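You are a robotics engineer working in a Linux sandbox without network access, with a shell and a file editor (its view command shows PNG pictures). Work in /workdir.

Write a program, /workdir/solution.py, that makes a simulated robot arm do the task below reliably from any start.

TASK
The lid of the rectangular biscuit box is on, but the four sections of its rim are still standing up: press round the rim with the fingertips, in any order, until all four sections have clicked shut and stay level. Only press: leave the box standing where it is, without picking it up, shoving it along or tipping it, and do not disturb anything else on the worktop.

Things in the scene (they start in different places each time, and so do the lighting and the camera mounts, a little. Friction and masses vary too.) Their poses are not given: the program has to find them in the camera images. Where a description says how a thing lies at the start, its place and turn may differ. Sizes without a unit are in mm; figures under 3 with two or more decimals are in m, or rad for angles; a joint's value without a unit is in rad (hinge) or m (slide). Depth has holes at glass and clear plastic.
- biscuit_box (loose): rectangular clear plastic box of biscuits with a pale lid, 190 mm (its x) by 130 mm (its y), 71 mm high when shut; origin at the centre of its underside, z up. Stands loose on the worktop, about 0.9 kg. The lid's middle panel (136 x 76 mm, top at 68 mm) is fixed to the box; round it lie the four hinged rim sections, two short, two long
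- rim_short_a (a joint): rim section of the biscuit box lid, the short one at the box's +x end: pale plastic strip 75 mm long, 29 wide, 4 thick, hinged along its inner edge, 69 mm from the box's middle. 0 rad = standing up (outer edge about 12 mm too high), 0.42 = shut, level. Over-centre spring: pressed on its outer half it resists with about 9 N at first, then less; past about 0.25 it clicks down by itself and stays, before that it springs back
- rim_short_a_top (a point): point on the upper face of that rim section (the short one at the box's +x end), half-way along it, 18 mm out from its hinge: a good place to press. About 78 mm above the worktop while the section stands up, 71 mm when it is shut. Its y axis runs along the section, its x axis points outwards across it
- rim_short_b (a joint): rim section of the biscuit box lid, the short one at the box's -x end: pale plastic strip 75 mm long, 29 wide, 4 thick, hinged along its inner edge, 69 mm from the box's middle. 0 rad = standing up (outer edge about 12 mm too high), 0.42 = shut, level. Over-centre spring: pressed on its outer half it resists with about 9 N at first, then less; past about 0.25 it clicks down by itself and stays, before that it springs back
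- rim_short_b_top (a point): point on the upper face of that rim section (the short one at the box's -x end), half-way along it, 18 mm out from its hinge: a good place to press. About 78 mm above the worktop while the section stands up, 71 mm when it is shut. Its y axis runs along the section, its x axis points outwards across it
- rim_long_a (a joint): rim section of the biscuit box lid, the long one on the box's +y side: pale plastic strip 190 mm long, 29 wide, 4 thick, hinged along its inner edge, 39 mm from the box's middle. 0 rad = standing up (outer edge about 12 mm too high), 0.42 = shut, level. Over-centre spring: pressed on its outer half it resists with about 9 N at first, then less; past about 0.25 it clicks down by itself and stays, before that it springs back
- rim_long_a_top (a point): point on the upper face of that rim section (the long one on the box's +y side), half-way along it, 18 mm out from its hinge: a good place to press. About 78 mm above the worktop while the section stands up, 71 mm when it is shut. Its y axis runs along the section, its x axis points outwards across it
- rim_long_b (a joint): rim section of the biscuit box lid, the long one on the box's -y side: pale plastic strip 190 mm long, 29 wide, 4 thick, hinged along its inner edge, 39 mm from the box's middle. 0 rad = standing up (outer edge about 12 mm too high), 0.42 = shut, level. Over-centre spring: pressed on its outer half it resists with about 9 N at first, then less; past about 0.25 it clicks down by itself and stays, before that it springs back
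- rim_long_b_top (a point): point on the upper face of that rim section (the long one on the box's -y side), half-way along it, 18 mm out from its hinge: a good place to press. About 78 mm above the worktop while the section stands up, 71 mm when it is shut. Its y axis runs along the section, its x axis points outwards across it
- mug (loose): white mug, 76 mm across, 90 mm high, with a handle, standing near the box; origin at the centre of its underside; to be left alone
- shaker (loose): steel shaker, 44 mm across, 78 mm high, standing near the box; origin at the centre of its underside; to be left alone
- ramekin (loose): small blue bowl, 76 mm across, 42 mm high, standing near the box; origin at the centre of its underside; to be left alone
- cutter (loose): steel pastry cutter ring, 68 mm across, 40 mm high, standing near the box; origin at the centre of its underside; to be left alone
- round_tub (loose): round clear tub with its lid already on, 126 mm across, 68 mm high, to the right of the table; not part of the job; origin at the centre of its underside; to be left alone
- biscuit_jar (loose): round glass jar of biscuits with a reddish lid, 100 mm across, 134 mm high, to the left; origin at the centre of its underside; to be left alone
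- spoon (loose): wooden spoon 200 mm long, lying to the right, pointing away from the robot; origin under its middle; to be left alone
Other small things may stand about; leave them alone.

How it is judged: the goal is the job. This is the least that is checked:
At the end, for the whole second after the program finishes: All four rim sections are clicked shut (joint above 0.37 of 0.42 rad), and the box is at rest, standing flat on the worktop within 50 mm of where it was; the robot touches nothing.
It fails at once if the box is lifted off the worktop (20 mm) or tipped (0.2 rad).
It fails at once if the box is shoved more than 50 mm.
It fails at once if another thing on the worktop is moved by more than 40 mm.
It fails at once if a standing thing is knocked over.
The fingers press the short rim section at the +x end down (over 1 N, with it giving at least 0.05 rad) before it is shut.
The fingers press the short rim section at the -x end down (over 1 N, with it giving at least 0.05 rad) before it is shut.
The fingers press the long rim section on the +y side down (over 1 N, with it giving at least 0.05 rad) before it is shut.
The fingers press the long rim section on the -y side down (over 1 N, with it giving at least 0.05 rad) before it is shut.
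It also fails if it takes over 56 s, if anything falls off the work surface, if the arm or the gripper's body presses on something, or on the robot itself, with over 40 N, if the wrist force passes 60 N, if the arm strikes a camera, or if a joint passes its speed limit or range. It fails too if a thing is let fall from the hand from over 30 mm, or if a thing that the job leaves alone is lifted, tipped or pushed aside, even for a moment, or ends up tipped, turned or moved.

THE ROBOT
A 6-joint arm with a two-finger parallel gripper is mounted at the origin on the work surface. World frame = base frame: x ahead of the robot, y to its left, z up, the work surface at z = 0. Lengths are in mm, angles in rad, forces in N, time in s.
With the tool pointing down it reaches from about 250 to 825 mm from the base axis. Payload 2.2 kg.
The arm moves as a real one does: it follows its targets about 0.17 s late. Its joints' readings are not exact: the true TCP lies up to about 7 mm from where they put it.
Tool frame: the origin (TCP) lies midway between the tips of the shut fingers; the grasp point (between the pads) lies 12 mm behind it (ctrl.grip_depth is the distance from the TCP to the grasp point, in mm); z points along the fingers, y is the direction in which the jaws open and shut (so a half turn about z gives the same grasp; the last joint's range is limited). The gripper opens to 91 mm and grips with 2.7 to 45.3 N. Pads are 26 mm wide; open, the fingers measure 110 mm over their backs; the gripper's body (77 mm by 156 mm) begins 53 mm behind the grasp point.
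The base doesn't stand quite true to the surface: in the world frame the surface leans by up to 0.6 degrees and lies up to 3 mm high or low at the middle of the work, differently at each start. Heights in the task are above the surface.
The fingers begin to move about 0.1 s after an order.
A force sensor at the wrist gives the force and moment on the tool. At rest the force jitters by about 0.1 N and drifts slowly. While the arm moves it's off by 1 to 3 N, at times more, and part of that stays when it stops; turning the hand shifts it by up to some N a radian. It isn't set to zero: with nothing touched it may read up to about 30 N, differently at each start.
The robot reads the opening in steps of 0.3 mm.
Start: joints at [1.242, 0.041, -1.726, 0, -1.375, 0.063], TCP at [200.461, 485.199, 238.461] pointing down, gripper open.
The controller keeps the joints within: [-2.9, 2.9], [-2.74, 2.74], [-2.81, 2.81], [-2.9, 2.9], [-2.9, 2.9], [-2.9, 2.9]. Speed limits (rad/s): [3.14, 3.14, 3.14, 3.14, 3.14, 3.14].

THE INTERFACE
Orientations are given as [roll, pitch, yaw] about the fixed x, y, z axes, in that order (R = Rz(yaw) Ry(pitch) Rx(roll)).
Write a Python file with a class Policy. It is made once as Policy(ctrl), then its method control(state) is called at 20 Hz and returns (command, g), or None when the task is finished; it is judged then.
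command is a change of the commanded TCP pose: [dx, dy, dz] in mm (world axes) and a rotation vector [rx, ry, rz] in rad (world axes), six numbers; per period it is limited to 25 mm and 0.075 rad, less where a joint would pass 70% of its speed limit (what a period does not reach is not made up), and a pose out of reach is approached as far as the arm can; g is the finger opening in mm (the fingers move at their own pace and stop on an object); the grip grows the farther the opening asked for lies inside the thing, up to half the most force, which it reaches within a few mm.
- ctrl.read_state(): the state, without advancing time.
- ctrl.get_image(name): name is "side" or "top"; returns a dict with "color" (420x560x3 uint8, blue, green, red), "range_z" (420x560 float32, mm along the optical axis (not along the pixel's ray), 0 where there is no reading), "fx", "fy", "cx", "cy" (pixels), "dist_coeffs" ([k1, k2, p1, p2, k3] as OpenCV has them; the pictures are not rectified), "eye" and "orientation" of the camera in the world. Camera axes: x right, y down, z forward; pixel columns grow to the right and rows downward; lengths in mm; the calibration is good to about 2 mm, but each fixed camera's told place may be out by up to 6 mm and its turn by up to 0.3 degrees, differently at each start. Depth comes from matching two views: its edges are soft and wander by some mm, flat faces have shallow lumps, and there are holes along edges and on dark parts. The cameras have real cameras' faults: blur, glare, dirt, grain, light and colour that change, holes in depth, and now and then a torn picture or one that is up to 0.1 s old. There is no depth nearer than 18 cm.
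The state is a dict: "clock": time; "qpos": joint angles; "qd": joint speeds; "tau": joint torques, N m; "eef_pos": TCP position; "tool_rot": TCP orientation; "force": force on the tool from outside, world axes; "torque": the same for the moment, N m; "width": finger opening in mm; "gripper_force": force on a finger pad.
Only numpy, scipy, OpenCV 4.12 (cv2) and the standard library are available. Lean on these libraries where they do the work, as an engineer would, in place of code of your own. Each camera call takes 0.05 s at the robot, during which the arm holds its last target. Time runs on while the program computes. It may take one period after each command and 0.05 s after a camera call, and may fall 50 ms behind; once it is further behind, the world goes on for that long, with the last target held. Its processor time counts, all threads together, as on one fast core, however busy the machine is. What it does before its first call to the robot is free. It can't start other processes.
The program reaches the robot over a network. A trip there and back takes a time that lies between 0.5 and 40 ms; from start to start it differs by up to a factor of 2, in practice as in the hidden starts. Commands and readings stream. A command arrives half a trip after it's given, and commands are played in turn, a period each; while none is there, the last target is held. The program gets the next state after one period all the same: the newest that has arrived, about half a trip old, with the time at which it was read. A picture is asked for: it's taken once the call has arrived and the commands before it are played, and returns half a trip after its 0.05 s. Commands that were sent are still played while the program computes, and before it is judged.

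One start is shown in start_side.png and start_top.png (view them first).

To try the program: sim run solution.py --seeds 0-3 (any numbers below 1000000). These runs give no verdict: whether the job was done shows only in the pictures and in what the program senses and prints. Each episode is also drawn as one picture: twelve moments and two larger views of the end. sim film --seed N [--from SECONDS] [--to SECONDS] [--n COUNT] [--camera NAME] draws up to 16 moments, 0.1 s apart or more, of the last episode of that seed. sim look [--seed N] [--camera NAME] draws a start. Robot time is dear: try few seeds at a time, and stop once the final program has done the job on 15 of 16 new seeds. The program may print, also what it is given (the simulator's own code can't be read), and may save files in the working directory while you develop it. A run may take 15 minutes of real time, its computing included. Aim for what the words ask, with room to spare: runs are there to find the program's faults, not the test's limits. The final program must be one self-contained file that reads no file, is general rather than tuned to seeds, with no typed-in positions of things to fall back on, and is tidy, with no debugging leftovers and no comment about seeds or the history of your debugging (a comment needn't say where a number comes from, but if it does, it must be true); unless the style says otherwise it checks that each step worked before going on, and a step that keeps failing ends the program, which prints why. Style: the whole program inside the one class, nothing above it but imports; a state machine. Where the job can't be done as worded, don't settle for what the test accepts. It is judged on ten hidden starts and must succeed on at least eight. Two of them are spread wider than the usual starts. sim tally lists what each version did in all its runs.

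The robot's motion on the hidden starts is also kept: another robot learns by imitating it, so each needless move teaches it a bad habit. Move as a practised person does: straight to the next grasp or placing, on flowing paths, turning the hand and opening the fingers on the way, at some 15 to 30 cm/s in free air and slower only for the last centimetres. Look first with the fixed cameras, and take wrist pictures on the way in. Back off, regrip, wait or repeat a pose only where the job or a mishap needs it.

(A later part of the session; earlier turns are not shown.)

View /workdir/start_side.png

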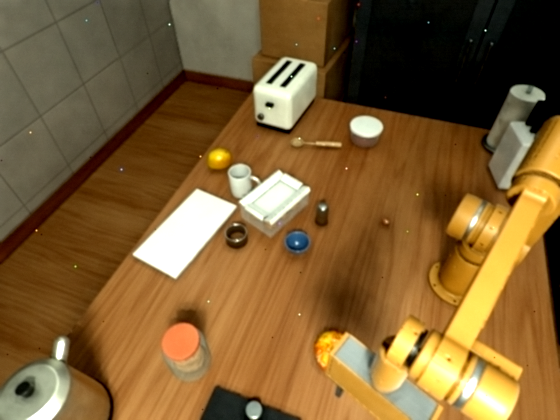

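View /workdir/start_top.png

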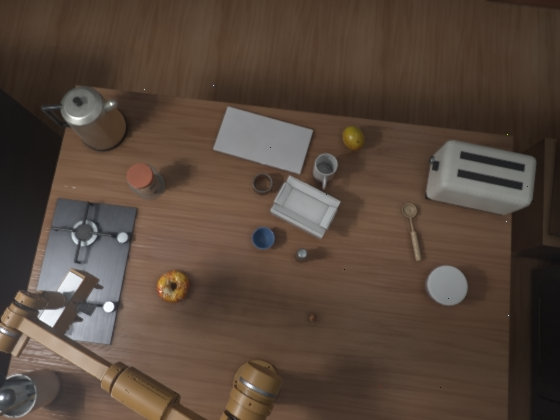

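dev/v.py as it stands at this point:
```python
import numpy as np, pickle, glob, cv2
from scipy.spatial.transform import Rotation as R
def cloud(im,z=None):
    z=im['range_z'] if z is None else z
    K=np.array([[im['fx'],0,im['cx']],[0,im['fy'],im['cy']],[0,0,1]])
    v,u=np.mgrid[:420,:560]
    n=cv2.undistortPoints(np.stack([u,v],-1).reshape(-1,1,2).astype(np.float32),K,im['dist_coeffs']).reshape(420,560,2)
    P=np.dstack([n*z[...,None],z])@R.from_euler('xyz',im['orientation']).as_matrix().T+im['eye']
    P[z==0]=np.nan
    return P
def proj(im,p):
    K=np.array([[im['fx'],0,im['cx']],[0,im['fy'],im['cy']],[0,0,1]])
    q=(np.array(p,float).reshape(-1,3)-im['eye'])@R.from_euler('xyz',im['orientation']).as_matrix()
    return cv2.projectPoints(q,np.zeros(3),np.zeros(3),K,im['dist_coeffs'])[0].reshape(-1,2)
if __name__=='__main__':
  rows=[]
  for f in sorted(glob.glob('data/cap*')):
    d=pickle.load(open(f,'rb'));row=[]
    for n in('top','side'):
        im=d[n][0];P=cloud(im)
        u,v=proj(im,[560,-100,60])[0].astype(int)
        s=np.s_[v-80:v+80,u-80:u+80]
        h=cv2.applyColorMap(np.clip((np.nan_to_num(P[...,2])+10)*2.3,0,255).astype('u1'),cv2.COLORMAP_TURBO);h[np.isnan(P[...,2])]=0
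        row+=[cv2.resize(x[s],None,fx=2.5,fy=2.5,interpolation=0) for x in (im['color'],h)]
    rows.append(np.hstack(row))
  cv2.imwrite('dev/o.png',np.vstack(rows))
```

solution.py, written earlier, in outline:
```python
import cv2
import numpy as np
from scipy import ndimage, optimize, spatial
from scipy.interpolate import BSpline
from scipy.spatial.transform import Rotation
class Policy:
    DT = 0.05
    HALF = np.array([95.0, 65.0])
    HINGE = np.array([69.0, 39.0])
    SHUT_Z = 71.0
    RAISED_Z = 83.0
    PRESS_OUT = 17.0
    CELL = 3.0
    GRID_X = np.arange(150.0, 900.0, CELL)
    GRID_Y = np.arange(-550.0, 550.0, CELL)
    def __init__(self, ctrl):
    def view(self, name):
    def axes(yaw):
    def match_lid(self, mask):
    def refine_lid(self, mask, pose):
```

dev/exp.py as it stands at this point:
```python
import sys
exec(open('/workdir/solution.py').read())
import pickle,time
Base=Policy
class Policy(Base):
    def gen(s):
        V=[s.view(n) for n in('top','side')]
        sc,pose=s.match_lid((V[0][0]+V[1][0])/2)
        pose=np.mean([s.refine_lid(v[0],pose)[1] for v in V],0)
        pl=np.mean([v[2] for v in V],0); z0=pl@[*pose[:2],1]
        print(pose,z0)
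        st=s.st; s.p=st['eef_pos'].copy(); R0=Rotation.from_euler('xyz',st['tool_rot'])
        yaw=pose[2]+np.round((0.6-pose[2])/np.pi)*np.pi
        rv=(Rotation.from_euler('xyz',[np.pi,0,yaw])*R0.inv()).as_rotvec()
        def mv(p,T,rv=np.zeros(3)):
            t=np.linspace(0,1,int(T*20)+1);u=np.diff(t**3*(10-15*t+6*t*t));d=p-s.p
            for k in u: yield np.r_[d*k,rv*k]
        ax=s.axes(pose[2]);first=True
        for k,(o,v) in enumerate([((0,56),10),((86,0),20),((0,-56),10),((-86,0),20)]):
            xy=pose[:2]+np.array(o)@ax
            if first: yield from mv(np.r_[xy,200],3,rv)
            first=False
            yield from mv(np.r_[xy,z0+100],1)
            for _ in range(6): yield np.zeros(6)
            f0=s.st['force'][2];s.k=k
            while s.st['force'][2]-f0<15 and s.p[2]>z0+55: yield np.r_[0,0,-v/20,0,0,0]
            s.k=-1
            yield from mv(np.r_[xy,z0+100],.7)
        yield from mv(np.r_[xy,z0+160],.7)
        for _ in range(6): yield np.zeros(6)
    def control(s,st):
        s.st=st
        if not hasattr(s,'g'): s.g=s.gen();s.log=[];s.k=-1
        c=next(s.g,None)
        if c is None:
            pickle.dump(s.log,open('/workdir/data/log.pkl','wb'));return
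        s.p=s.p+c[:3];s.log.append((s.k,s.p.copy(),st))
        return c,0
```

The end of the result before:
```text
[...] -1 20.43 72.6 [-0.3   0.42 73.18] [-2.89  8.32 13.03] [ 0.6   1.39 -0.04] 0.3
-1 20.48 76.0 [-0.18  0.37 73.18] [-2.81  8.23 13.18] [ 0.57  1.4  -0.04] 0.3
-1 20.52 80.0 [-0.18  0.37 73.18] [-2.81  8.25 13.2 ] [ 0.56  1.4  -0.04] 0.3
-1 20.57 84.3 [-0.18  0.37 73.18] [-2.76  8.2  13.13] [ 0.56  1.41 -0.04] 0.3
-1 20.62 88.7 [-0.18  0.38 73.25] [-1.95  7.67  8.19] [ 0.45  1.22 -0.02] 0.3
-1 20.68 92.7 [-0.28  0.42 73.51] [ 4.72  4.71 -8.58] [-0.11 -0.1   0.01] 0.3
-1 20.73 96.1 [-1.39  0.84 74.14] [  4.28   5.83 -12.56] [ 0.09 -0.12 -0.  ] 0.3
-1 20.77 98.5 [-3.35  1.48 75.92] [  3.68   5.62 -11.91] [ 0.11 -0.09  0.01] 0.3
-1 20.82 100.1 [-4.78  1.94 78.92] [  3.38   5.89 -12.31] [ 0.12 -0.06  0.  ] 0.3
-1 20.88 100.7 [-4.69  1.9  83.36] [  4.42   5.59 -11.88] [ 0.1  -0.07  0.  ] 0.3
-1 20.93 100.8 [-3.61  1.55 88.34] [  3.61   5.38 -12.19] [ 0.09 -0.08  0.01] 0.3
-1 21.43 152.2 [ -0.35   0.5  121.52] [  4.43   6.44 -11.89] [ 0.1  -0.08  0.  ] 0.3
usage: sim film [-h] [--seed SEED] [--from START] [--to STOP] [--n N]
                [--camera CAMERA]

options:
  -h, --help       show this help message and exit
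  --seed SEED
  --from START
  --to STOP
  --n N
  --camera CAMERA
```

```bash
cd /workdir; python3 - <<'E'
s=open('dev/exp.py').read()
a=s.index("        ax=s.axes");b=s.index("    def control")
s=s[:a]+'''        ax=s.axes(pose[2])
        p0=s.p.copy()
        yield from mv(np.r_[330,480,560],2)
        for _ in range(10): yield np.zeros(6)
        cv2.imwrite('/workdir/dev/h1.png',s.ctrl.get_image('side')['color'])
        yield from mv(np.r_[330,480,560],2,rv)
        for _ in range(10): yield np.zeros(6)
        cv2.imwrite('/workdir/dev/h2.png',s.ctrl.get_image('side')['color'])
        yield from mv(np.r_[pose[:2],130],3)
        for o in [(-60,y) for y in (44,50,56,62,68,74,80)]+[(0,-y) for y in (32,38,44,50,56,68,74)]+[(x,0) for x in (68,74,80,-68,-74,-80)]:
            xy=pose[:2]+np.array(o)@ax
            yield from mv(np.r_[xy,z0+92],.3 if np.linalg.norm(xy-s.p[:2])<20 else .8)
            for _ in range(2): yield np.zeros(6)
            f0=s.st['force'][2]
            while s.st['force'][2]-f0<2.5 and s.p[2]>z0+66: yield np.r_[0,0,-13/20,0,0,0]
            print(o,((s.st['eef_pos'][:2]-pose[:2])@ax.T).round(1),s.st['eef_pos'][2].round(1),(s.st['force'][2]-f0).round(1))
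            yield from mv(np.r_[xy,z0+92],.25)
'''+s[b:]
open('dev/exp2.py','w').write(s)
E
sim run dev/exp2.py --seeds 0; python3 -c "
import cv2,numpy as np
cv2.imwrite('dev/o.png',cv2.resize(np.hstack([cv2.imread('dev/h%d.png'%i) for i in(1,2)]),None,fx=1.7,fy=1.7,interpolation=2))"
```

View /workdir/dev/o.png

```text
seed 0: ran (49.68 s, 0.07 s of it while the program computed)
  peaks (forces smoothed over 0.04 s; joint_speed as a share of its limit): {'wrist_N': 11.97, 'joint_speed': 0.46}
  printed:
    [ 480.3781217  -182.21920641    2.75973081] 0.8410153021007948
    (-60, 44) [-60.   43.6] 74.4 5.3
    (-60, 50) [-60.2  49.4] 77.0 4.9
    (-60, 56) [-60.5  55.7] 79.8 4.7
    (-60, 62) [-61.2  61.7] 82.4 5.7
    (-60, 68) [-62.3  67.5] 84.4 4.4
    (-60, 74) [-62.3  73.5] 83.7 5.3
    (-60, 80) [-62.4  79.6] 84.5 2.7
    (0, -32) [  0.  -32.7] 80.1 6.8
    (0, -38) [ -1.2 -38.6] 82.9 5.5
    (0, -44) [ -2.6 -44.8] 85.3 5.9
    (0, -50) [ -2.8 -51. ] 84.9 6.5
    (0, -56) [ -2.7 -57.2] 85.5 3.8
    (0, -68) [ -0.1 -68.5] 72.8 2.9
    (0, -74) [  0.  -74.4] 70.0 -0.1
    (68, 0) [68.1 -0.6] 79.9 5.6
    (74, 0) [74.1 -0.3] 82.7 5.6
    (80, 0) [80.2 -0.6] 85.4 5.4
    (-68, 0) [-68.8  -0.4] 78.7 5.5
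    (-74, 0) [-74.9  -0.3] 81.3 4.7
    (-80, 0) [-82.4  -0.7] 84.5 5.1
seed 0 drawn, picture: /workdir/pics/film_6_0.png
1 run
```

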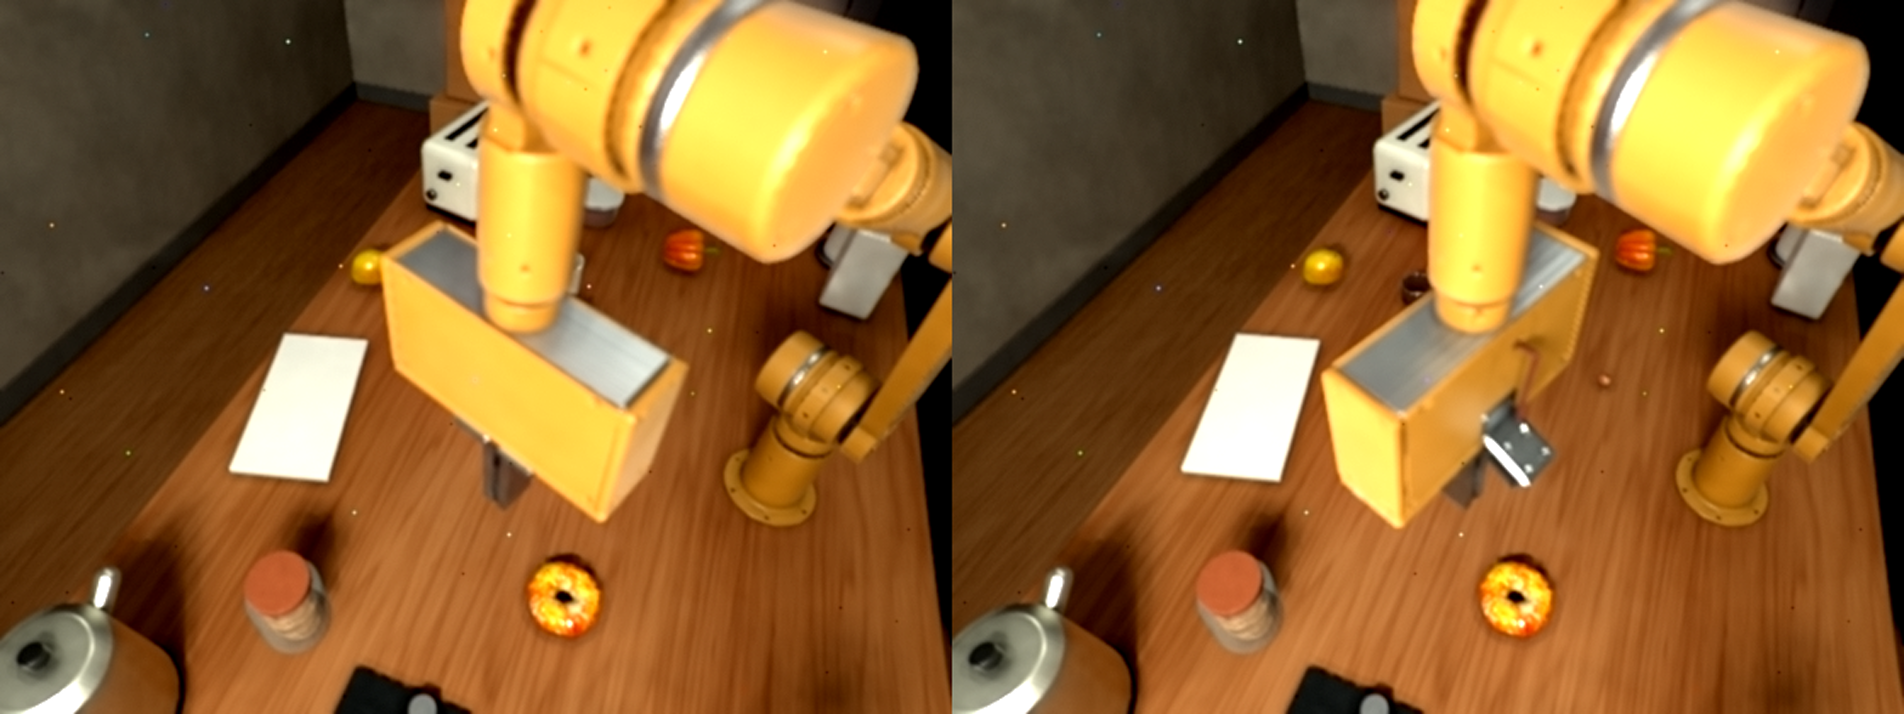

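```bash
cd /workdir; sed -i '/print/d;/for n in (.top.,.side.):$/{x;s/^/x/;/xx/{x;d};x}' dev/cap.py; cat dev/cap.py; sim run dev/cap.py --seeds 4-11 | grep -c ran
cat > dev/b.py <<'E'
import sys,time;sys.path[:0]=['dev','.']
from v import *
from solution import Policy
class C:
    def __init__(s,d):s.d=d;s.i=0
    def get_image(s,n):s.i+=1;return s.d[n][s.i%len(s.d[n])]
np.set_printoptions(precision=1,suppress=True)
tiles=[];B=[]
for f in sorted(glob.glob('data/cap*')):
    d=pickle.load(open(f,'rb'));p=Policy(C(d))
    V=[p.view(n) for n in('top','side')]
    sc,pose=p.match_lid((V[0][0]+V[1][0])/2)
    ps=[p.refine_lid(v[0],pose)[1] for v in V]
    G=[];M=1
    for n,v in zip(('top','side'),V):
        im=d[n][0];y,x=np.mgrid[-300:300:2.,-300:300:2.];x+=pose[0];y+=pose[1]
        uv=proj(im,np.dstack([x,y,v[2][0]*x+v[2][1]*y+v[2][2]])).reshape(300,300,2).astype('f4')
        P=cloud(im);H=np.nan_to_num(P[...,2]-P[...,:2]@v[2][:2]-v[2][2],nan=50).astype('f4')
        H=cv2.medianBlur(H,5)
        g=cv2.remap(np.log(np.mean([i['color'] for i in d[n]],(0,3))+10).astype('f4'),uv,None,1)
        M=M*cv2.erode((abs(cv2.remap(H,uv,None,1))<8).astype('u1'),np.ones((13,13)))
        G.append(np.clip(cv2.GaussianBlur(g,(0,0),1.2)-cv2.GaussianBlur(g,(0,0),4),-.03,.03))
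    r=cv2.matchTemplate(G[1]*M,(G[0]*M)[15:-15,15:-15],cv2.TM_CCORR_NORMED)
    r=cv2.resize(r,None,fx=4,fy=4,interpolation=2);i,j=np.unravel_index(r.argmax(),r.shape)
    sh=(np.array([j,i])-61.5)/2
    b=(ps[1]-ps[0])[:2]-sh;B.append(b)
    print('%.2f'%sc,pose[:2],np.degrees([q[2] for q in ps]),'diff',(ps[1]-ps[0])[:2],'table',sh,'%.2f'%r.max(),'bias',b,np.array([v[2]@[*pose[:2],1] for v in V]))
    tiles.append(d['top'][0]['color'])
print(np.median(B,0))
cv2.imwrite('dev/o.png',np.vstack([np.hstack(tiles[i:i+3]) for i in range(0,12,3)]))
E
python3 dev/b.py
```

View /workdir/dev/o.png

```text
import numpy as np, pickle, time, os
class Policy:
    def __init__(s, ctrl):
        s.c=ctrl
    def control(s, st):
        d={'st':st,'top':[],'side':[]}
        for i in range(4):
            for n in ('top','side'):
                d[n].append(s.c.get_image(n))
        k=len(os.listdir('/workdir/data'))
        pickle.dump(d,open('/workdir/data/cap_%d.pkl'%time.time_ns(),'wb'))
        return None
8
0.93 [522.  38.] [76.9 76.2] diff [-2.5  8.4] table [-0.8  0.2] 0.77 bias [-1.7  8.1] [-4.8  0.7]
0.87 [534. -88.] [11.6  9.3] diff [-2.7 19.1] table [1.2 6.8] 0.77 bias [-4.  12.3] [3.4 3.1]
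0.95 [450. 194.] [123.3 122.3] diff [ 5.1 -6. ] table [ 4.2 -7.2] 0.78 bias [0.8 1.2] [ 2.7 -0.9]
0.92 [ 480. -184.] [158.1 157. ] diff [-4.3  9.1] table [-5.8 -5.2] 0.73 bias [ 1.5 14.3] [ 5.1 -3.2]
0.93 [594.  80.] [12.  13.1] diff [5.5 8.5] table [4.2 0.2] 0.70 bias [1.3 8.3] [-4.8 -4.9]
0.95 [498. 170.] [148.3 148.3] diff [6.1 4.9] table [ 1.8 -1.2] 0.68 bias [4.3 6.1] [10.1 -3.5]
0.93 [504. 158.] [139. 139.] diff [5.5 7.5] table [2.2 1.2] 0.78 bias [3.2 6.3] [ 0.1 -0.3]
0.92 [636. -10.] [76.4 76.5] diff [ 0.7 12.2] table [ 2.8 -0.2] 0.76 bias [-2.1 12.5] [6.5 7.3]
0.95 [426. 278.] [11.7 12.1] diff [-4.4  2.3] table [-3.2 -1.2] 0.77 bias [-1.1  3.6] [-1.8  1.2]
0.88 [ 528. -100.] [39.6 38.2] diff [ 9.3 13.4] table [12.8  4.8] 0.58 bias [-3.5  8.6] [3.4 6.6]
0.93 [ 534. -178.] [78.  78.4] diff [ 1.5 10.4] table [1.2 0.8] 0.82 bias [0.3 9.7] [10.6 -4. ]
0.94 [606. -52.] [74.4 74.7] diff [-5.6  6.3] table [-3.8  1.2] 0.60 bias [-1.8  5.1] [  1.8 -11.4]
[-0.4  8.2]
```

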